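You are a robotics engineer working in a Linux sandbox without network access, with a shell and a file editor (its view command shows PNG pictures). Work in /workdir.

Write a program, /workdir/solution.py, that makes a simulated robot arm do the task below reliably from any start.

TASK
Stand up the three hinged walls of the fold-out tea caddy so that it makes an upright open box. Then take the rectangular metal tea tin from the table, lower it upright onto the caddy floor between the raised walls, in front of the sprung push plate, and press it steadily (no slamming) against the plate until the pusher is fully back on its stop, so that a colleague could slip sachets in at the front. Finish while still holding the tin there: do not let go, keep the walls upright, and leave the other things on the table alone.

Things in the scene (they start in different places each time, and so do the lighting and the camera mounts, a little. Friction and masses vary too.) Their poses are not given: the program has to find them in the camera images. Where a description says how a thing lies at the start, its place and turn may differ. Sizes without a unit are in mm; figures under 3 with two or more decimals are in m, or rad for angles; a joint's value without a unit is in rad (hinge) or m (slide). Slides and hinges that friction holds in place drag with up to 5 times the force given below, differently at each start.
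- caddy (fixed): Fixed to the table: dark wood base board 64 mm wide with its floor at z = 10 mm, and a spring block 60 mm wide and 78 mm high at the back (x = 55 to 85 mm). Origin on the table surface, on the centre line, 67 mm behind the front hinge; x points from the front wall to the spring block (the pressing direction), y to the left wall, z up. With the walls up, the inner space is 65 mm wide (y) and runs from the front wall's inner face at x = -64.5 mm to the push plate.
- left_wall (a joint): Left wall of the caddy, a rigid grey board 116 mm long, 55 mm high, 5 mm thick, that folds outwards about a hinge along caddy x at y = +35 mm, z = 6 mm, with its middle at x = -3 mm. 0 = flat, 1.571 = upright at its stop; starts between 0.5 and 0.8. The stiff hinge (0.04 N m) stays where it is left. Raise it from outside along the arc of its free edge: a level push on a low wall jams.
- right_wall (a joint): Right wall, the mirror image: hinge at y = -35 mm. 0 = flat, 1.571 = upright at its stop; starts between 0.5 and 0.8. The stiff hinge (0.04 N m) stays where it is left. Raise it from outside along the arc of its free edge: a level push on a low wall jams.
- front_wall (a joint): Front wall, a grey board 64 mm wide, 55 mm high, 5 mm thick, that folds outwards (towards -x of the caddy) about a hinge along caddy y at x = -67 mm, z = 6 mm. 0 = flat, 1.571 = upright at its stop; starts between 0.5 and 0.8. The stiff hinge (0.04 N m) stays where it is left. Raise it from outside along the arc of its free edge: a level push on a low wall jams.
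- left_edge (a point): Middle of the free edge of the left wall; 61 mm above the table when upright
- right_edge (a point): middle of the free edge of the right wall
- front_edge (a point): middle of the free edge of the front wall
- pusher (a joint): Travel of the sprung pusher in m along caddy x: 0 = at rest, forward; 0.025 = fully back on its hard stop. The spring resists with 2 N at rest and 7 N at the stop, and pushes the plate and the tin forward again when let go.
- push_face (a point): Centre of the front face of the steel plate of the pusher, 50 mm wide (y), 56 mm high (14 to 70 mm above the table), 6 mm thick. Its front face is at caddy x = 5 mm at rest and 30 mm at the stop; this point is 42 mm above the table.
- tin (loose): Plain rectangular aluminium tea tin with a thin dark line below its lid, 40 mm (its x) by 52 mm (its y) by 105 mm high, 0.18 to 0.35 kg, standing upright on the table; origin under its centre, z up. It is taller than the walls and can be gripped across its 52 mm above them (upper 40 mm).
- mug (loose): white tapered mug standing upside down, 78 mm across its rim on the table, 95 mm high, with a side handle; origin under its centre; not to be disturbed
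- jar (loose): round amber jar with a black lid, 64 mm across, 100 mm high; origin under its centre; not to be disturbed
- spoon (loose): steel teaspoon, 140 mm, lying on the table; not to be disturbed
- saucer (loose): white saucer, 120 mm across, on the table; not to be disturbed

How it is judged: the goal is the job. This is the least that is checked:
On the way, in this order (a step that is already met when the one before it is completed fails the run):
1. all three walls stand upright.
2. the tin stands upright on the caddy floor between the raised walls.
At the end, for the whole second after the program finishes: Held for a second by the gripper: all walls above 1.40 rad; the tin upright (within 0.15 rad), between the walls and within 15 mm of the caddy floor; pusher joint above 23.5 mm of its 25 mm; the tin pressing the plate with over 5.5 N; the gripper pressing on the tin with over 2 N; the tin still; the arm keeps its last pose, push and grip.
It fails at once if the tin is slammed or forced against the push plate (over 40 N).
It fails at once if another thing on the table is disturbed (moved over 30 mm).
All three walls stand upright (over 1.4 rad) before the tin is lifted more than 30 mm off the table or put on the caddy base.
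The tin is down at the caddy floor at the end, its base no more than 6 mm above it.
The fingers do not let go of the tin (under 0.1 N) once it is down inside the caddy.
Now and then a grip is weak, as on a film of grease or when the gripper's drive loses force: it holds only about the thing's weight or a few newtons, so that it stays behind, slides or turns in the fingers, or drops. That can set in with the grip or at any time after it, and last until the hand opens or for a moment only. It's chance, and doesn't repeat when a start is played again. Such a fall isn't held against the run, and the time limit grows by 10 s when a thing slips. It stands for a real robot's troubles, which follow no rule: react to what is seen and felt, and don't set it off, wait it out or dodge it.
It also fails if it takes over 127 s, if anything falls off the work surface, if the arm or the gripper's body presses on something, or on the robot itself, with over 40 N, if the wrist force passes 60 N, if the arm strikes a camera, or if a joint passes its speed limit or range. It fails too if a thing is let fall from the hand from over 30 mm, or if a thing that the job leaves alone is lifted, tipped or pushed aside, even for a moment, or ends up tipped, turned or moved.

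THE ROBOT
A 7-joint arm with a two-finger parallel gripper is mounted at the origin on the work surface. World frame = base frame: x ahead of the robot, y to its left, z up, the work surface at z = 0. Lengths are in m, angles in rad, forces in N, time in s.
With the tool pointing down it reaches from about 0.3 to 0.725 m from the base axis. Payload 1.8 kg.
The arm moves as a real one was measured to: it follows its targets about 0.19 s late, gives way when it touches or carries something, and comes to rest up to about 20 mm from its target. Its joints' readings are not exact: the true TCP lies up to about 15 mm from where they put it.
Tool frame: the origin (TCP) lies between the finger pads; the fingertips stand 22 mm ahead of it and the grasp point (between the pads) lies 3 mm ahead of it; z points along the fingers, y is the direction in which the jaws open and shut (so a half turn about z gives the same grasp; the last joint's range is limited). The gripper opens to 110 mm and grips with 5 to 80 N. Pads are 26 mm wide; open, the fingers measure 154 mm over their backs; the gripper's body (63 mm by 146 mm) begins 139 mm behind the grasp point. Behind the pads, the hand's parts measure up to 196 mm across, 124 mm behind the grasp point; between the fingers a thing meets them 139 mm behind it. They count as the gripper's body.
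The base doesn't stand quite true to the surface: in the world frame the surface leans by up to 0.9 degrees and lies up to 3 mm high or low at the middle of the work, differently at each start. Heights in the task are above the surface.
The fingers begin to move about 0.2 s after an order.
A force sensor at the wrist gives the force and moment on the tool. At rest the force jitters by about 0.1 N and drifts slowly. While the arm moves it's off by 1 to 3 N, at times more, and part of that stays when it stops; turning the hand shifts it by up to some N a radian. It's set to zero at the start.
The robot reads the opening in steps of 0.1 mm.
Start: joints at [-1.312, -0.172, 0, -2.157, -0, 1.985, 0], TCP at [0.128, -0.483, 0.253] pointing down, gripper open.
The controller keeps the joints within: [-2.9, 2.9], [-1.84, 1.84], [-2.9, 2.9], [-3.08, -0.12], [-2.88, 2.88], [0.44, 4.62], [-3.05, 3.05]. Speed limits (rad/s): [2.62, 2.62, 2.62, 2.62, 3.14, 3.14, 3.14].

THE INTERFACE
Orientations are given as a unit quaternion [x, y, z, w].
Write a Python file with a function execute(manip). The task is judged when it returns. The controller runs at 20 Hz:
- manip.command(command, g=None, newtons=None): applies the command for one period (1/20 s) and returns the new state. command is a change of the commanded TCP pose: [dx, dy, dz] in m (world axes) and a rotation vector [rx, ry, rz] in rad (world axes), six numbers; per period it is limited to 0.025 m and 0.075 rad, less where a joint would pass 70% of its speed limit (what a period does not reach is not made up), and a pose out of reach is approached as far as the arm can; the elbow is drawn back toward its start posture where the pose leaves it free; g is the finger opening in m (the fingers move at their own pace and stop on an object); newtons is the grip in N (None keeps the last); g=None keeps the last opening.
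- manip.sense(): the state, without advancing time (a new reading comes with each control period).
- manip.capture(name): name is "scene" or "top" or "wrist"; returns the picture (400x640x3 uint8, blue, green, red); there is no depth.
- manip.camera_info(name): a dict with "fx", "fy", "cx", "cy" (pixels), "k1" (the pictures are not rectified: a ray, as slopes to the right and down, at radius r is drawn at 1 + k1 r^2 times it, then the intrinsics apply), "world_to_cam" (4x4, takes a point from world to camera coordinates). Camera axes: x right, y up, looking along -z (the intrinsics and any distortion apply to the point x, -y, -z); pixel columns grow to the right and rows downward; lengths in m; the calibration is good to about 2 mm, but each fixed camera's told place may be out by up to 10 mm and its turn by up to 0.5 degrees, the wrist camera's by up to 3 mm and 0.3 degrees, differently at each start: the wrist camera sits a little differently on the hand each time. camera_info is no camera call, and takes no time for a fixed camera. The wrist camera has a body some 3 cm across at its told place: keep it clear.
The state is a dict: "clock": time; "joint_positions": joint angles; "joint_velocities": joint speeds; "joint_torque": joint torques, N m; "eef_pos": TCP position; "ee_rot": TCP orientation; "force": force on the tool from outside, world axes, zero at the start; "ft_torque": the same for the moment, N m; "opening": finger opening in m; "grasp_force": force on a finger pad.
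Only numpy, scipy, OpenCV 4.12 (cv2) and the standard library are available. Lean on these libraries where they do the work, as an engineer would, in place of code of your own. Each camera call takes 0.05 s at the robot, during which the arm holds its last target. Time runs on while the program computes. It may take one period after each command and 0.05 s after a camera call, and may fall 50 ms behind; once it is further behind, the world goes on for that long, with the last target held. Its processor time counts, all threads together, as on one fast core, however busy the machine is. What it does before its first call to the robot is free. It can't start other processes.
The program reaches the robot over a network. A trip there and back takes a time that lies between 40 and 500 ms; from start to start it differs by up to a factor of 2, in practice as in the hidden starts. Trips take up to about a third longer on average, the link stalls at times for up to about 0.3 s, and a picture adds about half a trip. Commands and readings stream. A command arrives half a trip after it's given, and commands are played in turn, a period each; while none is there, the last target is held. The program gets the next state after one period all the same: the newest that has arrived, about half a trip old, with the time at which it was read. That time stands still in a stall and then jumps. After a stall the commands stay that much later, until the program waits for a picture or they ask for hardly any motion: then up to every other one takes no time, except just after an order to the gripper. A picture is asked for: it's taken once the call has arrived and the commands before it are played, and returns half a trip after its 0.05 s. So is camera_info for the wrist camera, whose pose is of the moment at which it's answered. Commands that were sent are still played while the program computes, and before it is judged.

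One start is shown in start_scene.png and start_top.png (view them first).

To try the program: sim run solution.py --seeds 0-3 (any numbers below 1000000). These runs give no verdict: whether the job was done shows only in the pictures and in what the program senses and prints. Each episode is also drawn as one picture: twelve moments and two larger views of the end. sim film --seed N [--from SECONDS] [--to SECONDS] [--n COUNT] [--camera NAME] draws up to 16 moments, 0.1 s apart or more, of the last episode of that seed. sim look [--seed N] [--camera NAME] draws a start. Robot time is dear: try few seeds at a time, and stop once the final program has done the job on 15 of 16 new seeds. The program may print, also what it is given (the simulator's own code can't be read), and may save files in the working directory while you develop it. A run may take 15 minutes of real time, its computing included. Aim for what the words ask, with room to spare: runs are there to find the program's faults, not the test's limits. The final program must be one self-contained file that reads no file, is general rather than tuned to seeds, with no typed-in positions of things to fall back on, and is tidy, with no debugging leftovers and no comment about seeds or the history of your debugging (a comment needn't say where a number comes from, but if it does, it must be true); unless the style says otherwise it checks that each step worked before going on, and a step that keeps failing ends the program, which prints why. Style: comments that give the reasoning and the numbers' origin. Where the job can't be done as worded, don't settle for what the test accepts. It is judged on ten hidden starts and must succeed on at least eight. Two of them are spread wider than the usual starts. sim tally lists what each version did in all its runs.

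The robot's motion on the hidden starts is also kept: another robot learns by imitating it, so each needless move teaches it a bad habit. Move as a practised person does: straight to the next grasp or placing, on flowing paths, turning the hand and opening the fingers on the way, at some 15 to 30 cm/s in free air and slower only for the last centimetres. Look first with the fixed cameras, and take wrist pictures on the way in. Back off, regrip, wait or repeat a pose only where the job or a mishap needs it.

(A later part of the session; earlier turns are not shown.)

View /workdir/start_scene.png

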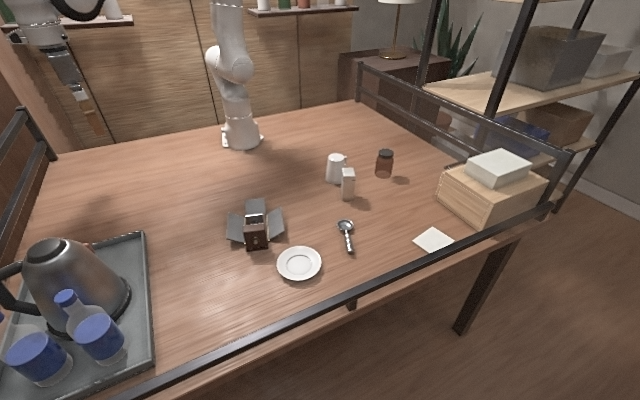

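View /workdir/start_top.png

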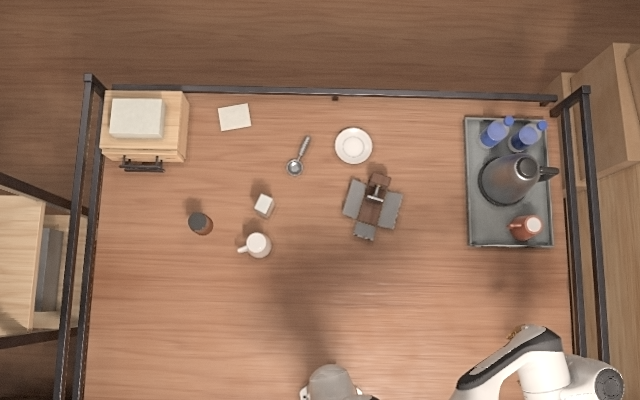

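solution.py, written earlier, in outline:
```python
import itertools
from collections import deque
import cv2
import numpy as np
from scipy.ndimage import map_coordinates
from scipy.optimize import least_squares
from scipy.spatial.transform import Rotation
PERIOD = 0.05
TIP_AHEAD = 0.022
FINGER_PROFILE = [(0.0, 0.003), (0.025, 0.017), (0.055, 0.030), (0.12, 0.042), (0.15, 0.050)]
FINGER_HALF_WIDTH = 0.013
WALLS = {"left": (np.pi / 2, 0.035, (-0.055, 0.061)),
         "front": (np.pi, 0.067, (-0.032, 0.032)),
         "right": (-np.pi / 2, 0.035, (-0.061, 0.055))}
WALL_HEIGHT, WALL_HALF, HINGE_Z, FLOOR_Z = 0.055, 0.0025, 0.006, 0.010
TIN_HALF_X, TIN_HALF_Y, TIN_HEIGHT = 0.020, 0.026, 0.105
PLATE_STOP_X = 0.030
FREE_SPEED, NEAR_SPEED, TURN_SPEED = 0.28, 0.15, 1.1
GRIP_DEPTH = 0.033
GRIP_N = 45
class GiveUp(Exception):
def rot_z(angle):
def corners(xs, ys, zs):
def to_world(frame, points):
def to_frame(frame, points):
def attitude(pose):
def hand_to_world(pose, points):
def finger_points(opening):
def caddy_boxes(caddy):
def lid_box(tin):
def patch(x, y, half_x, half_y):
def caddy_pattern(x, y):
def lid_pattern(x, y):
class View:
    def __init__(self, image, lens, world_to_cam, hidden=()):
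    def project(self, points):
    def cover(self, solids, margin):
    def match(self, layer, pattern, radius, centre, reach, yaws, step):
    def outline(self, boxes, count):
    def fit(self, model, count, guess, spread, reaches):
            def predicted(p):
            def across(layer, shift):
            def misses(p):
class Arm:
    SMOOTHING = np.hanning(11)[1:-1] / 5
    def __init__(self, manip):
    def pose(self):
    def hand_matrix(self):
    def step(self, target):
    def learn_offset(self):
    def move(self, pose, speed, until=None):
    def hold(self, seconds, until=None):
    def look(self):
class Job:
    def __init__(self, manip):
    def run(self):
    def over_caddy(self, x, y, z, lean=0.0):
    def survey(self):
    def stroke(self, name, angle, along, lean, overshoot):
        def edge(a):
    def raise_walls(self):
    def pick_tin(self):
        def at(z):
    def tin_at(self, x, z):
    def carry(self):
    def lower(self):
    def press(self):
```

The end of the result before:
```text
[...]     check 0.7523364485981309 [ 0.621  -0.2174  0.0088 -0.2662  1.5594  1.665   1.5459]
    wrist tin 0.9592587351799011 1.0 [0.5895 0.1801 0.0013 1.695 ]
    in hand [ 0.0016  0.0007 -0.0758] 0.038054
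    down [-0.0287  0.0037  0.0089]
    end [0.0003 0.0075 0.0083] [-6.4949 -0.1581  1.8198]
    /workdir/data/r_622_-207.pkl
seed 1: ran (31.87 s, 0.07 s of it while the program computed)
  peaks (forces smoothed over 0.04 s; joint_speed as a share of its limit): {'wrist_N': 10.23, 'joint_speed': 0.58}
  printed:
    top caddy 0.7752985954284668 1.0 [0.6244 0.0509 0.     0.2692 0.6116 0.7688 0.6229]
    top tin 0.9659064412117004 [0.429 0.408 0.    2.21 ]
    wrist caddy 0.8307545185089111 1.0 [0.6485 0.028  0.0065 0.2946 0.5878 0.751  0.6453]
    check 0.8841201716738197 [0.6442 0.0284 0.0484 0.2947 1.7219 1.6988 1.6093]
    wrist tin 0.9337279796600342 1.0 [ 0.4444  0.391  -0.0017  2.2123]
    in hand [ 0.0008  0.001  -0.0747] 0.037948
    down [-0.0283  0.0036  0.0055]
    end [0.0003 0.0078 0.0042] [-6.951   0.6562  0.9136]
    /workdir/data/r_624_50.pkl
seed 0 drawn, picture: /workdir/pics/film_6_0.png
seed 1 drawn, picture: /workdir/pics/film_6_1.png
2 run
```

```bash
cd /workdir; cat > dev/show.py <<'E'
import sys;sys.path.insert(0,'.')
from solution import *
import pickle
np.set_printoptions(precision=1,suppress=True,linewidth=200,formatter={'float':lambda x:'%6.1f'%x})
log,pics,infos=pickle.load(open(sys.argv[1],'rb'))
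a,b,st=(int(x) for x in sys.argv[2:5])
for i,(g,sent,off,o,s,c) in list(enumerate(log))[a:b:st]:
    R=Rotation.from_quat(s['ee_rot']);tip=s['eef_pos']+R.apply([0,0,.022]);e=(R*Rotation.from_rotvec([np.pi,0,0])).as_euler('ZYX');e[0]-=c[3]-np.pi/2
    print(i,'%.2f'%s['clock'],to_frame(c,g[:3])*1e3,to_frame(c,tip)*1e3,np.degrees(e),'off',off[:3]@rot_z(c[3])*1e3,'F',s['force']@rot_z(c[3]),'%.1f %.1f'%(s['opening']*1e3,s['grasp_force']),'PIC' if any(0<=p[3]-i-1<st for p in pics) else '')
ims=[p[1] for p in pics];ims+=[ims[0]*0]*(-len(ims)%3)
cv2.imwrite('m.png',np.vstack([np.hstack(ims[i:i+3]) for i in range(0,len(ims),3)]))
E
python3 dev/show.py data/r_624_50.pkl 50 600 3
```

View /workdir/m.png

View /workdir/pics/film_6_1.png

```text
50 3.23 [ -52.3   38.5  153.0] [-227.4  -80.1  175.8] [   0.3   -1.1   -0.4] off [   0.2   -0.4   -0.5] F [   1.1    0.4   -1.9] 0.4 0.0 
53 3.37 [ -30.0   55.0  150.0] [-197.5  -56.3  172.6] [   0.1   -0.8    0.1] off [   0.1   -0.2   -0.5] F [  -1.2    0.2   -1.3] 0.4 0.0 
56 3.55 [ -30.0   55.0  150.0] [-158.6  -26.8  168.1] [   0.1   -0.9    0.1] off [   0.1   -0.2   -0.5] F [  -0.3    0.9   -1.2] 0.4 0.0 
59 3.71 [ -30.0   55.0  150.0] [-125.2   -2.0  164.3] [   0.2   -1.0    0.1] off [   0.1   -0.2   -0.5] F [   0.3    0.3   -0.3] 0.4 0.0 
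62 3.83 [ -30.0   55.0  150.0] [ -98.9   16.7  161.4] [   0.3   -1.0    0.2] off [   0.1   -0.2   -0.5] F [  -0.2    0.4   -0.6] 0.4 0.0 
65 3.94 [ -30.0   55.0  150.0] [ -75.1   33.2  158.7] [   0.3   -1.0    0.5] off [   0.1   -0.2   -0.5] F [  -1.4    0.0   -3.3] 0.4 0.0 PIC
68 4.70 [ -37.7   94.2  115.1] [ -45.8   85.9  140.0] [  -1.6    0.1    0.8] off [  -0.9    0.7   -4.2] F [   0.1    0.0   -0.3] 0.4 0.0 
71 4.85 [ -25.0  107.2   78.0] [ -45.7   86.3  140.1] [  -1.5    0.1    0.8] off [  -0.8    0.9   -4.1] F [   0.4    0.4    0.1] 0.4 0.0 
74 5.00 [ -25.0  107.2   55.5] [ -45.8   86.2  140.1] [  -1.6    0.1    0.8] off [  -0.8    1.0   -4.0] F [  -0.1    0.1    0.3] 0.4 0.0 
77 5.13 [ -25.0  107.2   32.9] [ -45.9   85.6  139.6] [  -1.6    0.0    0.8] off [  -0.8    1.1   -4.0] F [   0.6    0.1    0.6] 0.4 0.0 
80 5.28 [ -25.0  107.2   10.4] [ -47.0   88.1  135.2] [  -1.3    0.0    0.3] off [  -0.9    1.0   -4.0] F [   0.3   -0.9    0.6] 0.4 0.0 
83 5.44 [ -25.0   95.2   12.4] [ -44.3   96.5  115.0] [  -0.6   -0.1   -0.4] off [  -1.3    1.2   -4.1] F [   0.6   -0.0    0.5] 0.4 0.0 
86 5.59 [ -25.0   89.0   22.4] [ -39.4  106.1   86.8] [  -0.1    0.1   -0.9] off [  -1.4    1.2   -4.1] F [   1.1    1.7   -0.6] 0.4 0.0 
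89 5.75 [ -25.0   81.3   31.8] [ -35.7  110.1   58.6] [   0.1    0.4   -1.2] off [  -1.4    1.2   -4.1] F [   1.2    2.3   -1.1] 0.4 0.0 
92 5.88 [ -25.0   70.0   39.1] [ -33.6  109.4   39.5] [   0.1    0.5   -1.3] off [  -1.4    1.2   -4.1] F [   0.3    0.5   -0.3] 0.4 0.0 
95 6.05 [ -25.0   57.4   43.5] [ -32.5  105.4   19.8] [  -0.2    0.6   -1.4] off [  -1.4    1.2   -4.1] F [   0.7   -0.5   -0.0] 0.4 0.0 
98 6.17 [ -25.0   46.2   45.0] [ -33.1   99.1   14.9] [  -0.7    0.4   -1.5] off [  -1.4    1.2   -4.1] F [  -0.5    0.4   -0.8] 0.4 0.0 
101 6.33 [ -25.0   39.5   45.0] [ -30.6   97.5   16.7] [  -0.9    0.3   -1.2] off [  -1.4    1.2   -4.1] F [  -2.4    5.6   -1.4] 0.4 2.6 
104 6.49 [ -25.0   39.5   45.0] [ -29.4   94.3   21.3] [  -0.9    0.3   -1.2] off [  -1.4    1.2   -4.1] F [  -2.3    6.1   -0.8] 0.4 3.0 
107 6.65 [ -25.0   45.2   46.3] [ -29.2   85.0   30.1] [  -0.9    0.4   -1.2] off [  -1.4    1.2   -4.1] F [  -2.6    5.7    0.9] 0.4 2.7 
110 6.78 [ -25.0   57.5   56.7] [ -27.9   71.0   37.5] [  -1.0    0.1   -0.9] off [  -1.4    1.2   -4.1] F [  -2.9    5.7    0.7] 0.4 2.4 
113 6.93 [ -25.0   60.5   80.0] [ -27.5   55.1   41.2] [  -1.0   -0.3   -0.8] off [  -1.4    1.2   -4.1] F [  -2.2    4.0    0.3] 0.4 1.8 
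116 7.08 [ -62.8   37.8   79.2] [ -27.6   53.2   41.3] [  -1.0    0.1   -0.7] off [  -1.7    1.2   -4.4] F [  -1.4    5.8    0.8] 0.4 3.0 
119 7.22 [-100.7   15.1   78.5] [ -27.6   53.3   41.3] [  -0.9    0.1   -0.8] off [  -2.1    1.1   -4.8] F [  -1.9    4.5    0.8] 0.4 2.4 
122 7.38 [-125.9    0.0   70.5] [ -26.5   53.6   42.0] [  -0.7   -0.2   -0.7] off [  -2.4    1.0   -5.1] F [  -1.0    0.9   -0.9] 0.4 0.5 
125 7.53 [-125.9    0.0   47.9] [ -22.3   53.5   49.3] [  -0.6   -0.6   -0.2] off [  -2.3    1.3   -5.0] F [  -1.0    0.0   -1.5] 0.4 0.0 
128 7.68 [-125.9    0.0   25.2] [ -20.2   51.4   66.2] [  -0.6   -0.6    1.9] off [  -1.6    1.2   -5.0] F [   1.8   -0.5    1.1] 0.4 0.0 
131 7.85 [-117.9    0.0   19.0] [ -27.4   37.3   80.8] [  -0.1    0.2    9.2] off [  -0.9    0.7   -4.9] F [   0.4    3.3   -0.3] 0.4 0.0 
134 7.99 [-108.8    0.0   26.6] [ -45.9   12.4   93.1] [  -0.1    0.8   17.3] off [  -0.5    0.4   -4.8] F [   1.6   -0.3    6.4] 0.4 0.0 
137 8.12 [-100.6    0.0   35.5] [ -90.1   -2.4   77.3] [  -0.4    1.2   20.6] off [  -0.5    0.4   -4.8] F [  -1.2   -1.7    0.2] 0.4 0.0 
140 8.28 [ -90.7    0.0   40.7] [-123.8   -4.4   51.0] [  -0.7    0.9   21.2] off [  -0.5    0.4   -4.8] F [  -2.9   -0.1   -0.5] 0.4 0.0 
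143 8.43 [ -79.9   -0.0   43.9] [-130.5    2.1   33.9] [  -0.4    0.7   21.5] off [  -0.5    0.4   -4.8] F [   0.1    0.6   -0.4] 0.4 0.0 
146 8.58 [ -70.2    0.0   45.0] [-127.7    4.4   25.3] [  -0.1    0.4   21.3] off [  -0.5    0.4   -4.8] F [  -0.1    0.9   -1.2] 0.4 0.0 
149 8.72 [ -63.5    0.0   45.0] [-118.4    3.6   27.5] [   0.3    0.0   21.6] off [  -0.5    0.4   -4.8] F [  -4.5    1.8    1.5] 0.4 3.1 
152 8.88 [ -63.5    0.0   45.0] [-115.0    3.5   30.7] [   0.6   -0.2   21.3] off [  -0.5    0.4   -4.8] F [  -8.4    2.2    4.3] 0.4 4.2 
155 9.03 [ -69.2    0.0   46.3] [-107.1    3.1   36.6] [   0.6   -0.3   21.4] off [  -0.5    0.4   -4.8] F [  -5.8    1.0    1.9] 0.4 2.7 
158 9.20 [ -81.5    0.0   56.7] [ -92.7    2.4   44.9] [   0.5   -0.5   22.0] off [  -0.5    0.4   -4.8] F [  -1.7    0.8    0.5] 0.4 1.2 
161 9.33 [ -84.5    0.0   80.0] [ -83.9    2.1   46.8] [   0.5   -0.5   22.1] off [  -0.5    0.4   -4.8] F [  -2.6    0.7    0.4] 0.4 1.3 
164 9.48 [ -64.7  -35.1   79.3] [ -79.4    1.9   46.4] [   0.4   -0.4   21.9] off [  -0.5    0.7   -4.4] F [  -6.3    1.5    3.1] 0.4 3.2 
167 9.62 [ -44.8  -70.3   78.7] [ -79.4    1.9   46.4] [   0.4   -0.3   21.8] off [  -0.6    1.0   -4.0] F [  -5.5    1.3    2.7] 0.4 3.1 
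170 9.77 [ -25.0 -105.4   78.0] [ -79.5    1.9   46.4] [   0.4   -0.3   21.8] off [  -0.7    1.3   -3.7] F [  -4.7    1.4    2.6] 0.4 2.6 
173 9.90 [ -25.0 -105.4   56.4] [ -79.7    0.9   48.5] [   0.5   -0.4   21.7] off [  -1.3    1.5   -3.4] F [  -1.0    0.5   -1.3] 0.4 0.3 
176 10.10 [ -25.0 -105.4   34.7] [ -77.3   -5.4   65.1] [   0.9   -0.4   20.0] off [  -1.6    1.2   -3.6] F [   0.3    0.9   -0.4] 0.4 0.0 
179 10.24 [ -25.0 -105.4   13.1] [ -71.5  -21.3   81.4] [   1.1    0.1   15.7] off [  -1.3    1.2   -3.9] F [  -0.7    1.0    2.1] 0.4 0.0 
182 10.32 [ -25.0  -93.4   15.1] [ -65.9  -35.5   89.6] [   1.1    0.3   12.8] off [  -1.3    1.3   -3.7] F [   0.7   -1.5    1.2] 0.4 0.0 
185 10.53 [ -25.0  -87.2   24.4] [ -45.5  -81.0   90.9] [   0.6    0.4    4.7] off [  -1.4    1.3   -3.6] F [   0.9   -1.9    0.9] 0.4 0.0 
188 10.67 [ -25.0  -79.7   33.1] [ -30.6  -97.8   73.8] [   0.3    0.2    2.7] off [  -1.4    1.3   -3.6] F [   0.8   -0.8    1.1] 0.4 0.0 
191 10.82 [ -25.0  -68.9   39.7] [ -29.2 -100.6   44.0] [   0.3    0.6    0.9] off [  -1.4    1.3   -3.6] F [  -0.4    1.9   -0.8] 0.4 0.0 
194 10.97 [ -25.0  -56.9   43.6] [ -31.8  -98.9   20.7] [   0.2    0.9   -0.1] off [  -1.4    1.3   -3.6] F [   0.6   -0.5   -0.3] 0.4 0.0 
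197 11.15 [ -25.0  -46.3   45.0] [ -29.9  -92.6   14.8] [   0.2    1.0   -0.3] off [  -1.4    1.3   -3.6] F [   0.2   -0.2   -0.7] 0.4 0.0 
200 11.25 [ -25.0  -39.5   45.0] [ -27.1  -90.0   17.3] [   0.2    0.7   -0.1] off [  -1.4    1.3   -3.6] F [  -0.0   -1.2   -0.6] 0.4 0.7 
203 11.43 [ -25.0  -39.5   45.0] [ -21.4  -86.3   25.7] [   0.2    0.3    0.5] off [  -1.4    1.3   -3.6] F [  -0.5   -1.7   -1.5] 0.4 0.7 
206 11.57 [ -25.0  -45.2   46.3] [ -16.6  -78.9   33.9] [   0.2    0.1    0.9] off [  -1.4    1.3   -3.6] F [  -0.9   -1.7   -0.1] 0.4 0.8 
209 11.72 [ -25.0  -57.5   56.7] [ -14.4  -67.8   39.9] [   0.2    0.1    1.0] off [  -1.4    1.3   -3.6] F [  -0.9   -2.3    0.8] 0.4 0.7 
212 11.90 [ -25.0  -60.5   80.0] [ -13.5  -54.0   43.4] [   0.2    0.2    1.0] off [  -1.4    1.3   -3.6] F [   0.2   -0.3    1.8] 0.4 0.6 
215 12.03 [ -28.0  -48.2   98.0] [ -13.6  -48.2   44.1] [   0.3    0.1    0.9] off [   0.2    1.3   -3.7] F [   2.1   -2.9    0.0] 0.4 1.3 
218 12.18 [ -30.0  -26.2  113.8] [ -13.9  -48.3   44.2] [   0.2    0.1    0.9] off [   2.2    1.3   -3.8] F [   1.0   -2.1   -0.3] 0.4 1.0 
221 12.34 [ -30.0   15.0  125.0] [ -14.4  -49.4   44.8] [   0.1    0.1    0.9] off [   3.7    1.3   -3.8] F [   0.8   -0.1   -0.5] 0.4 0.0 
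224 12.47 [ -30.0   56.2  136.2] [ -17.0  -52.9   50.1] [  -0.3    0.1    0.8] off [   4.6    1.2   -3.7] F [  -0.2    0.4   -1.2] 0.4 0.0 
227 12.62 [ -30.0   70.0  140.0] [ -20.0  -56.1   65.3] [  -0.7    0.2    0.6] off [   4.7    1.1   -3.8] F [   0.9   -0.6    0.1] 0.4 0.0 
230 12.80 [ -30.0   70.0  140.0] [ -22.7  -49.4   92.5] [  -0.3    0.5    0.7] off [   4.7    1.1   -3.8] F [   0.0   -1.5    0.2] 0.4 0.0 
233 12.94 [ -30.0   70.0  140.0] [ -21.8  -29.8  111.1] [  -0.1    0.6    0.7] off [   4.7    1.1   -3.8] F [   1.8   -1.0    1.7] 0.4 0.0 
236 13.10 [ -30.0   70.0  140.0] [ -19.9   11.8  125.1] [   0.2    0.8    0.6] off [   4.7    1.1   -3.8] F [  -0.2    1.7    0.7] 0.4 0.0 
239 13.25 [ -30.0   70.0  140.0] [ -19.7   54.2  134.3] [   0.5    0.9    0.4] off [   4.7    1.1   -3.8] F [   2.7    3.0    1.0] 0.4 0.0 PIC
242 13.97 [ -32.6  100.1  139.6] [ -26.1   72.8  139.0] [   0.1    0.7    0.1] off [   8.6    3.9   -4.8] F [   0.4    0.5   -0.5] 0.4 0.0 
245 14.03 [ -39.1  127.5  140.1] [ -26.1   72.8  139.1] [   0.1    0.7    0.1] off [   8.6    3.9   -4.8] F [   0.5    0.5   -0.5] 0.4 0.0 
248 14.27 [ -45.6  154.8  140.6] [ -26.1   72.8  139.0] [   0.1    0.7    0.1] off [   8.6    3.9   -4.8] F [   0.5    0.3   -0.3] 0.4 0.0 
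251 14.43 [ -52.1  182.1  141.1] [ -26.7   73.5  138.7] [   0.5    0.6    0.1] off [   8.6    3.9   -4.8] F [   0.7   -0.7   -0.3] 39.3 0.0 
254 14.57 [ -58.7  209.5  141.6] [ -29.5   85.4  138.0] [   5.0    0.6   -0.1] off [   8.6    3.8   -4.9] F [  -0.0    0.6   -0.3] 62.9 0.0 
257 14.71 [ -65.2  236.8  142.1] [ -34.3  108.5  138.3] [  11.7    0.7   -0.3] off [   8.6    3.8   -4.9] F [   0.7    0.5    0.1] 63.9 0.0 
260 14.87 [ -71.7  264.1  142.6] [ -42.0  140.9  139.8] [  21.0    0.9   -0.5] off [   8.6    3.9   -5.0] F [  -0.0   -0.7    1.6] 64.0 0.0 
263 14.99 [ -78.2  291.5  143.1] [ -48.7  162.9  141.2] [  27.2    1.0   -0.6] off [   8.5    4.0   -5.0] F [   0.0    0.7    1.2] 64.0 0.0 
266 15.11 [ -84.7  318.8  143.6] [ -54.2  178.0  142.2] [  33.1    1.0   -0.6] off [   8.4    4.2   -4.9] F [  -0.2   -1.3    0.3] 64.0 0.0 
269 15.28 [ -91.2  346.1  144.1] [ -61.6  203.9  142.8] [  42.8    1.0   -0.5] off [   8.3    4.3   -4.9] F [   0.4    1.2   -0.7] 64.0 0.0 
272 15.44 [ -97.7  373.5  144.7] [ -69.4  235.3  143.3] [  53.2    1.0   -0.2] off [   8.1    4.4   -4.8] F [   0.1   -0.4    1.0] 64.0 0.0 
275 15.56 [-102.1  391.7  145.0] [ -75.1  257.5  143.7] [  60.6    1.0   -0.1] off [   8.0    4.6   -4.8] F [   0.3   -0.0    0.3] 64.0 0.0 
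278 15.71 [-102.1  391.7  145.0] [ -82.4  284.8  144.4] [  70.0    0.8    0.1] off [   8.0    4.6   -4.8] F [  -0.5    0.6   -1.2] 64.0 0.0 
281 15.92 [-102.1  391.7  145.0] [ -92.2  322.0  145.3] [  83.1    0.6    0.4] off [   8.0    4.6   -4.8] F [   1.5    0.1   -0.5] 64.0 0.0 
284 16.07 [-102.1  391.7  145.0] [ -99.8  348.7  145.7] [  92.5    0.4    0.6] off [   8.0    4.6   -4.8] F [  -0.9    0.1   -2.2] 64.0 0.0 
287 16.19 [-102.1  391.7  145.0] [-106.8  369.5  146.0] [  99.7    0.2    0.7] off [   8.0    4.6   -4.8] F [  -0.4    1.3   -0.8] 64.0 0.0 PIC
290 16.91 [-108.5  392.3  138.9] [-113.8  388.2  146.0] [ 108.4    0.0    0.5] off [  -3.7    1.0   -3.8] F [   0.3    0.6   -0.2] 64.0 0.0 
293 17.08 [-100.5  398.4  128.1] [-114.0  388.7  146.0] [ 108.4    0.0    0.5] off [  -3.8    1.0   -3.8] F [   0.1    0.7    0.0] 64.0 0.0 
296 17.19 [ -92.6  404.5  117.4] [-114.0  388.8  146.0] [ 108.5    0.0    0.5] off [  -3.8    1.2   -3.7] F [   0.3    1.1   -0.0] 64.0 0.0 
299 17.38 [ -89.9  406.5  105.5] [-113.8  388.7  146.0] [ 108.4    0.0    0.5] off [  -3.9    1.3   -3.7] F [   0.2    0.6   -0.4] 64.0 0.0 
302 17.52 [ -89.9  406.5   93.0] [-112.8  389.4  145.8] [ 108.6   -0.2    0.4] off [  -3.9    1.3   -3.6] F [   0.6    0.5    0.3] 64.0 0.0 
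305 17.68 [ -89.9  406.5   80.5] [-109.5  392.4  140.0] [ 109.1   -0.4    0.2] off [  -3.8    1.4   -3.5] F [  -0.6    0.7    0.7] 64.0 0.0 
308 17.82 [ -89.9  406.5   68.0] [-104.8  396.8  130.7] [ 109.7   -0.5    0.1] off [  -3.9    1.5   -3.5] F [   0.5    0.9   -0.9] 64.0 0.0 
311 17.98 [ -89.9  406.5   63.8] [ -98.8  401.7  117.2] [ 110.2   -0.4    0.1] off [  -4.3    1.4   -3.7] F [   0.5    1.1    0.3] 64.0 0.0 
314 18.12 [ -89.9  406.5   63.8] [ -95.7  403.8  103.6] [ 110.4   -0.2    0.1] off [  -5.0    1.1   -4.1] F [   0.4    0.7    0.3] 64.0 0.0 
317 18.24 [ -89.9  406.5   63.8] [ -94.3  404.2   93.9] [ 110.4   -0.1    0.2] off [  -5.6    0.7   -4.1] F [   1.2    1.2    0.8] 64.0 0.0 
320 18.35 [ -89.9  406.5   63.8] [ -92.9  404.6   85.7] [ 110.4   -0.0    0.2] off [  -5.6    0.7   -4.1] F [   0.9    1.1    0.3] 64.0 0.0 
323 18.53 [ -89.9  406.5   63.8] [ -91.1  405.2   73.4] [ 110.4    0.1    0.2] off [  -5.6    0.7   -4.1] F [  -0.1    0.8    0.8] 64.0 0.0 
326 18.64 [ -89.9  406.5   63.8] [ -90.7  405.4   68.7] [ 110.4    0.1    0.2] off [  -5.6    0.7   -4.1] F [   0.6    0.4    0.1] 64.0 0.0 
329 18.87 [ -89.9  406.5   63.8] [ -90.2  405.3   66.6] [ 110.4    0.1    0.0] off [  -5.6    0.7   -4.1] F [   0.4    0.4    1.8] 37.9 45.0 
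332 19.02 [ -89.9  406.5   85.9] [ -90.2  405.4   66.5] [ 110.5    0.1   -0.1] off [  -5.6    0.7   -4.1] F [  -0.5    0.4    2.0] 37.9 45.0 
335 19.18 [ -89.9  406.5  107.9] [ -90.2  405.4   66.5] [ 110.5    0.1   -0.2] off [  -5.6    0.7   -4.1] F [  -0.7    0.5    2.0] 37.9 45.0 
338 19.32 [ -89.9  406.5  130.0] [ -90.1  405.4   66.5] [ 110.6    0.1   -0.2] off [  -5.6    0.7   -4.1] F [  -0.3    0.7    1.4] 37.9 45.0 
341 19.48 [ -89.9  406.5  152.1] [ -89.7  405.2   66.6] [ 110.6    0.1   -0.3] off [  -5.6    0.7   -4.1] F [   0.0    0.2   -2.2] 37.9 45.0 
344 19.60 [ -89.9  406.5  174.1] [ -88.0  404.9   67.7] [ 110.5   -0.1   -0.4] off [  -5.6    0.7   -4.1] F [  -0.4    0.4   -3.0] 37.9 45.0 
347 19.73 [ -88.2  395.0  188.4] [ -84.4  405.3   75.4] [ 110.4   -0.4   -0.5] off [  -5.6    0.7   -4.1] F [   0.1    0.7   -3.9] 37.9 45.0 
350 19.91 [ -82.8  360.2  187.2] [ -80.8  405.2  101.0] [ 110.4   -0.6   -0.8] off [  -4.9    0.6   -4.1] F [   0.9    1.3   -2.8] 37.9 45.0 
353 20.03 [ -77.5  325.4  186.0] [ -79.7  404.8  122.4] [ 110.4   -0.8   -1.0] off [  -4.1    0.5   -4.1] F [  -0.5    1.1   -2.7] 37.9 45.0 
356 20.21 [ -72.2  290.6  184.8] [ -79.6  403.6  150.6] [ 110.3   -0.9   -1.3] off [  -3.3    0.3   -4.1] F [   0.2    2.3   -2.0] 37.9 45.0 
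359 20.38 [ -66.9  255.9  183.6] [ -79.2  398.4  172.2] [ 109.2   -1.0   -1.3] off [  -2.5   -0.0   -4.1] F [   0.4    1.6   -1.6] 37.9 45.0 
362 20.51 [ -61.6  221.1  182.4] [ -76.3  382.3  181.4] [ 104.8   -1.0   -1.3] off [  -1.9   -0.4   -4.5] F [   0.9    2.5   -1.4] 37.9 45.0 
365 20.68 [ -56.3  186.3  181.2] [ -67.9  349.3  183.8] [  97.3   -0.9   -1.4] off [  -1.6   -0.5   -4.6] F [  -0.4    0.5   -1.2] 37.9 45.0 
368 20.82 [ -51.0  151.5  180.0] [ -64.2  324.4  181.4] [  90.6   -0.6   -1.4] off [  -1.3   -0.6   -4.7] F [  -0.3    0.9   -3.3] 37.9 45.0 
371 20.93 [ -45.7  116.8  178.8] [ -61.7  298.8  179.3] [  83.8   -0.4   -1.5] off [  -1.0   -0.7   -4.8] F [   0.2   -0.5   -3.4] 37.9 45.0 
374 21.11 [ -40.4   82.0  177.6] [ -57.4  256.2  178.2] [  73.0   -0.4   -1.5] off [  -0.7   -0.8   -5.0] F [   1.2    1.7   -2.4] 37.9 45.0 
377 21.23 [ -35.1   47.2  176.3] [ -54.4  225.7  178.0] [  65.1   -0.5   -1.6] off [  -0.5   -1.0   -5.1] F [  -1.7    0.3   -4.2] 37.9 45.0 
380 21.41 [ -29.8   12.4  175.1] [ -51.5  184.5  178.0] [  54.1   -0.6   -1.5] off [  -0.3   -1.1   -5.2] F [   0.1   -1.0   -2.1] 37.9 45.0 
383 21.58 [ -28.0    0.8  174.7] [ -51.2  144.6  178.2] [  43.0   -0.7   -1.3] off [  -0.2   -1.2   -5.2] F [  -0.8   -0.1   -2.6] 37.9 45.0 
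386 21.71 [ -28.0    0.8  174.7] [ -52.1  116.6  177.7] [  35.2   -0.8   -1.2] off [  -0.2   -1.2   -5.2] F [  -0.2    0.3   -0.5] 37.9 45.0 
389 21.88 [ -28.0    0.8  174.7] [ -49.7   77.6  176.7] [  24.1   -0.8   -0.9] off [  -0.2   -1.2   -5.2] F [  -1.7   -0.5   -2.4] 37.9 45.0 
392 21.95 [ -28.0    0.8  174.7] [ -47.6   62.7  176.2] [  19.9   -0.9   -0.7] off [  -0.2   -1.2   -5.2] F [   0.8    0.5   -3.0] 37.9 45.0 
395 22.18 [ -28.0    0.8  174.7] [ -39.1   15.1  173.8] [   7.2   -1.2   -0.1] off [  -0.2   -1.2   -5.2] F [   0.8    0.1   -3.6] 37.9 45.0 PIC
398 22.85 [ -29.8    0.4  159.9] [ -31.0    0.3  171.5] [   1.4   -1.1   -0.1] off [  -3.4   -1.9   -8.6] F [   0.7    0.1   -2.6] 37.9 45.0 
401 23.05 [ -28.5    0.7  148.5] [ -31.3   -0.7  171.5] [   1.3   -1.1   -0.1] off [  -3.3   -2.0   -8.6] F [   0.2    0.6   -2.6] 37.9 45.0 
404 23.15 [ -28.0    0.8  138.9] [ -31.4   -0.7  171.5] [   1.3   -1.1   -0.1] off [  -3.4   -2.2   -8.6] F [   0.0    0.5   -2.3] 37.9 45.0 
407 23.34 [ -28.0    0.8  130.0] [ -31.3   -0.1  171.1] [   1.2   -1.0   -0.1] off [  -3.4   -2.3   -8.6] F [  -0.3    0.4   -2.2] 37.9 45.0 
410 23.50 [ -28.0    0.8  121.2] [ -32.0    0.0  168.1] [   1.0   -0.8   -0.4] off [  -3.5   -2.3   -8.5] F [   0.1   -0.2   -2.5] 37.9 45.0 
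413 23.65 [ -28.0    0.8  112.4] [ -33.8    0.5  160.2] [   0.6   -0.4   -1.0] off [  -3.9   -2.2   -8.6] F [  -1.1    0.6   -2.2] 37.9 45.0 
416 23.78 [ -28.0    0.8  103.6] [ -33.1    0.4  151.0] [   0.3   -0.1   -1.3] off [  -4.6   -2.2   -8.6] F [   0.4   -0.5   -2.2] 37.9 45.0 
419 23.87 [ -28.0    0.8   94.7] [ -32.0   -0.0  145.2] [   0.2   -0.0   -1.3] off [  -5.1   -2.3   -8.7] F [  -0.0    0.5   -3.1] 37.9 45.0 
422 24.06 [ -28.0    0.8   92.5] [ -30.1   -0.4  133.2] [   0.1   -0.0   -1.3] off [  -5.2   -2.4   -8.7] F [   0.2    0.3   -3.3] 37.9 45.0 
425 24.25 [ -28.0    0.8   90.2] [ -29.0   -0.0  122.2] [   0.1    0.0   -1.1] off [  -5.2   -2.4   -8.7] F [   0.4   -0.2   -1.5] 37.9 45.0 
428 24.39 [ -28.0    0.8   88.0] [ -28.4    0.2  114.2] [   0.1    0.0   -0.9] off [  -5.2   -2.4   -8.7] F [  -0.3   -0.3   -3.1] 37.9 45.0 
431 24.54 [ -28.0    0.8   85.7] [ -28.4    0.5  105.8] [   0.1    0.1   -0.8] off [  -5.2   -2.4   -8.7] F [   0.6   -0.5   -3.5] 37.9 45.0 
434 24.65 [ -28.0    0.8   83.5] [ -28.6    0.6  100.7] [   0.1    0.1   -0.9] off [  -5.2   -2.4   -8.7] F [   0.4    1.0   -3.4] 37.9 45.0 
437 24.84 [ -28.0    0.8   81.2] [ -28.5    1.0   95.6] [   0.1    0.2   -0.8] off [  -5.2   -2.4   -8.7] F [   0.0    0.1   -2.8] 37.9 45.0 
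440 24.95 [ -28.0    0.8   79.0] [ -28.2    1.3   94.4] [   0.0    0.3   -0.8] off [  -5.2   -2.4   -8.7] F [   0.6    0.3   -3.0] 37.9 45.0 
443 25.14 [ -28.0    0.8   76.7] [ -27.9    1.8   92.3] [   0.0    0.4   -0.7] off [  -5.2   -2.4   -8.7] F [   0.8    0.1   -2.0] 37.9 45.0 
446 25.29 [ -28.0    0.8   74.5] [ -27.9    2.2   90.2] [  -0.0    0.4   -0.7] off [  -5.2   -2.4   -8.7] F [   0.6    0.2   -2.1] 37.9 45.0 
449 25.44 [ -28.0    0.8   72.2] [ -27.8    2.5   87.9] [  -0.0    0.5   -0.6] off [  -5.2   -2.4   -8.7] F [   0.0   -0.0   -2.3] 37.9 45.0 
452 25.55 [ -28.0    0.8   70.0] [ -27.8    2.8   86.2] [  -0.1    0.6   -0.6] off [  -5.2   -2.4   -8.7] F [   0.4   -0.3   -3.4] 37.9 45.0 
455 25.75 [ -28.0    0.8   67.7] [ -27.7    3.1   83.1] [  -0.1    0.7   -0.6] off [  -5.2   -2.4   -8.7] F [   0.6    0.1   -2.8] 37.9 45.0 
458 25.90 [ -28.0    0.8   65.5] [ -27.6    3.4   80.9] [  -0.1    0.7   -0.6] off [  -5.2   -2.4   -8.7] F [   0.4    0.6   -2.8] 37.9 45.0 
461 26.03 [ -27.3    0.8   67.6] [ -27.5    3.6   78.9] [  -0.1    0.8   -0.6] off [  -5.2   -2.4   -8.7] F [   0.3   -0.4   -2.4] 37.9 45.0 
464 26.11 [ -26.2    0.8   71.8] [ -27.4    3.7   77.8] [  -0.1    0.8   -0.6] off [  -5.2   -2.4   -8.7] F [   0.5   -0.1   -2.8] 37.9 45.0 
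467 26.33 [ -25.1    0.8   76.0] [ -27.0    4.1   75.4] [  -0.2    0.9   -0.5] off [  -5.2   -2.4   -8.7] F [   0.6    0.1   -1.1] 37.9 45.0 
470 26.50 [ -24.0    0.8   80.3] [ -26.6    4.1   75.3] [  -0.2    0.9   -0.4] off [  -5.2   -2.4   -8.7] F [  -0.2    0.1   -0.5] 37.9 45.0 
473 26.62 [ -19.5    0.8   80.3] [ -26.4    4.1   75.3] [  -0.2    1.0   -0.4] off [  -5.2   -2.4   -8.7] F [  -0.2   -0.1   -0.5] 37.9 45.0 
476 26.79 [ -15.1    0.8   80.3] [ -26.3    4.2   75.3] [  -0.3    1.0   -0.3] off [  -5.2   -2.4   -8.7] F [  -0.1   -0.3   -0.1] 37.9 45.0 
479 26.93 [ -10.6    0.8   80.3] [ -26.1    4.3   75.4] [  -0.3    1.0   -0.3] off [  -5.2   -2.4   -8.7] F [   0.1   -0.3   -1.0] 37.9 45.0 
482 27.06 [  -6.2    0.8   80.3] [ -25.6    5.0   75.7] [  -0.3    1.1   -0.3] off [  -5.2   -2.4   -8.7] F [   0.2    0.5   -2.6] 37.9 45.0 
485 27.23 [  -1.7    0.8   80.3] [ -23.3    5.9   77.3] [  -0.3    1.1   -0.0] off [  -5.2   -2.4   -8.7] F [   0.0    0.3   -3.0] 37.9 45.0 
488 27.39 [   2.7    0.8   80.3] [ -22.1    6.2   78.6] [  -0.3    1.1    0.1] off [  -5.2   -2.4   -8.7] F [  -2.0    0.3   -3.2] 37.9 45.0 
491 27.53 [   7.2    0.8   80.3] [ -21.4    6.5   79.3] [  -0.3    1.2    0.0] off [  -5.2   -2.4   -8.7] F [  -2.3   -0.1   -2.9] 37.9 45.0 
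494 27.70 [  11.6    0.8   80.3] [ -18.6    6.8   80.0] [  -0.3    1.2   -0.0] off [  -5.2   -2.4   -8.7] F [  -2.4   -0.3   -2.5] 37.9 45.0 
497 27.82 [  16.1    0.8   80.3] [ -16.2    6.8   80.0] [  -0.3    1.2   -0.2] off [  -5.2   -2.4   -8.7] F [  -3.5    0.1   -2.0] 37.9 45.0 
500 27.98 [  20.5    0.8   80.3] [ -13.1    6.6   80.0] [  -0.2    1.2   -0.4] off [  -5.2   -2.4   -8.7] F [  -3.5   -0.2   -2.4] 37.9 45.0 
503 28.15 [  22.0    0.8   80.3] [ -10.0    6.5   80.1] [  -0.2    1.2   -0.6] off [  -5.2   -2.4   -8.7] F [  -3.8    0.3   -2.0] 37.9 45.0 
506 28.29 [  22.0    0.8   80.3] [  -7.4    6.5   80.0] [  -0.2    1.3   -0.8] off [  -5.2   -2.4   -8.7] F [  -4.5   -0.7   -1.8] 37.9 45.0 
509 28.43 [  22.0    0.8   80.3] [  -5.0    6.5   79.9] [  -0.2    1.3   -1.0] off [  -5.2   -2.4   -8.7] F [  -5.6   -0.7   -1.7] 37.9 45.0 
512 28.52 [  22.0    0.8   80.3] [  -3.3    6.6   79.8] [  -0.2    1.3   -1.1] off [  -5.2   -2.4   -8.7] F [  -5.1   -0.3   -1.1] 37.9 45.0 
515 28.75 [  22.0    0.8   80.3] [   0.7    6.6   79.5] [  -0.2    1.3   -1.4] off [  -5.2   -2.4   -8.7] F [  -6.4   -0.0   -1.3] 37.9 45.0 
518 28.88 [  22.0    0.8   80.3] [   2.0    6.7   79.2] [  -0.1    1.3   -1.5] off [  -5.2   -2.4   -8.7] F [  -6.3    0.3   -1.2] 37.9 45.0 
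521 29.04 [  22.0    0.8   80.3] [   2.5    6.8   78.9] [  -0.1    1.4   -1.7] off [  -5.2   -2.4   -8.7] F [  -6.2    0.4   -1.6] 37.9 45.0 
524 29.18 [  22.0    0.8   80.3] [   2.5    6.8   78.9] [  -0.2    1.4   -1.7] off [  -5.2   -2.4   -8.7] F [  -6.3    0.6   -1.5] 37.9 45.0 
527 29.34 [  22.0    0.8   80.3] [   2.5    6.9   78.9] [  -0.2    1.4   -1.7] off [  -5.2   -2.4   -8.7] F [  -6.4    0.5   -1.7] 37.9 45.0 
530 29.50 [  22.0    0.8   80.3] [   2.5    6.9   78.9] [  -0.2    1.4   -1.7] off [  -5.2   -2.4   -8.7] F [  -6.3    0.5   -1.6] 37.9 45.0 
533 29.62 [  22.0    0.8   80.3] [   2.5    6.9   78.9] [  -0.2    1.4   -1.7] off [  -5.2   -2.4   -8.7] F [  -6.3    0.5   -1.7] 37.9 45.0 
536 29.78 [  22.0    0.8   80.3] [   2.5    6.8   78.9] [  -0.2    1.4   -1.7] off [  -5.2   -2.4   -8.7] F [  -6.2    0.5   -1.5] 37.9 45.0 
539 29.91 [  22.0    0.8   80.3] [   2.5    6.9   78.9] [  -0.2    1.4   -1.7] off [  -5.2   -2.4   -8.7] F [  -6.2    0.5   -1.5] 37.9 45.0 PIC
```

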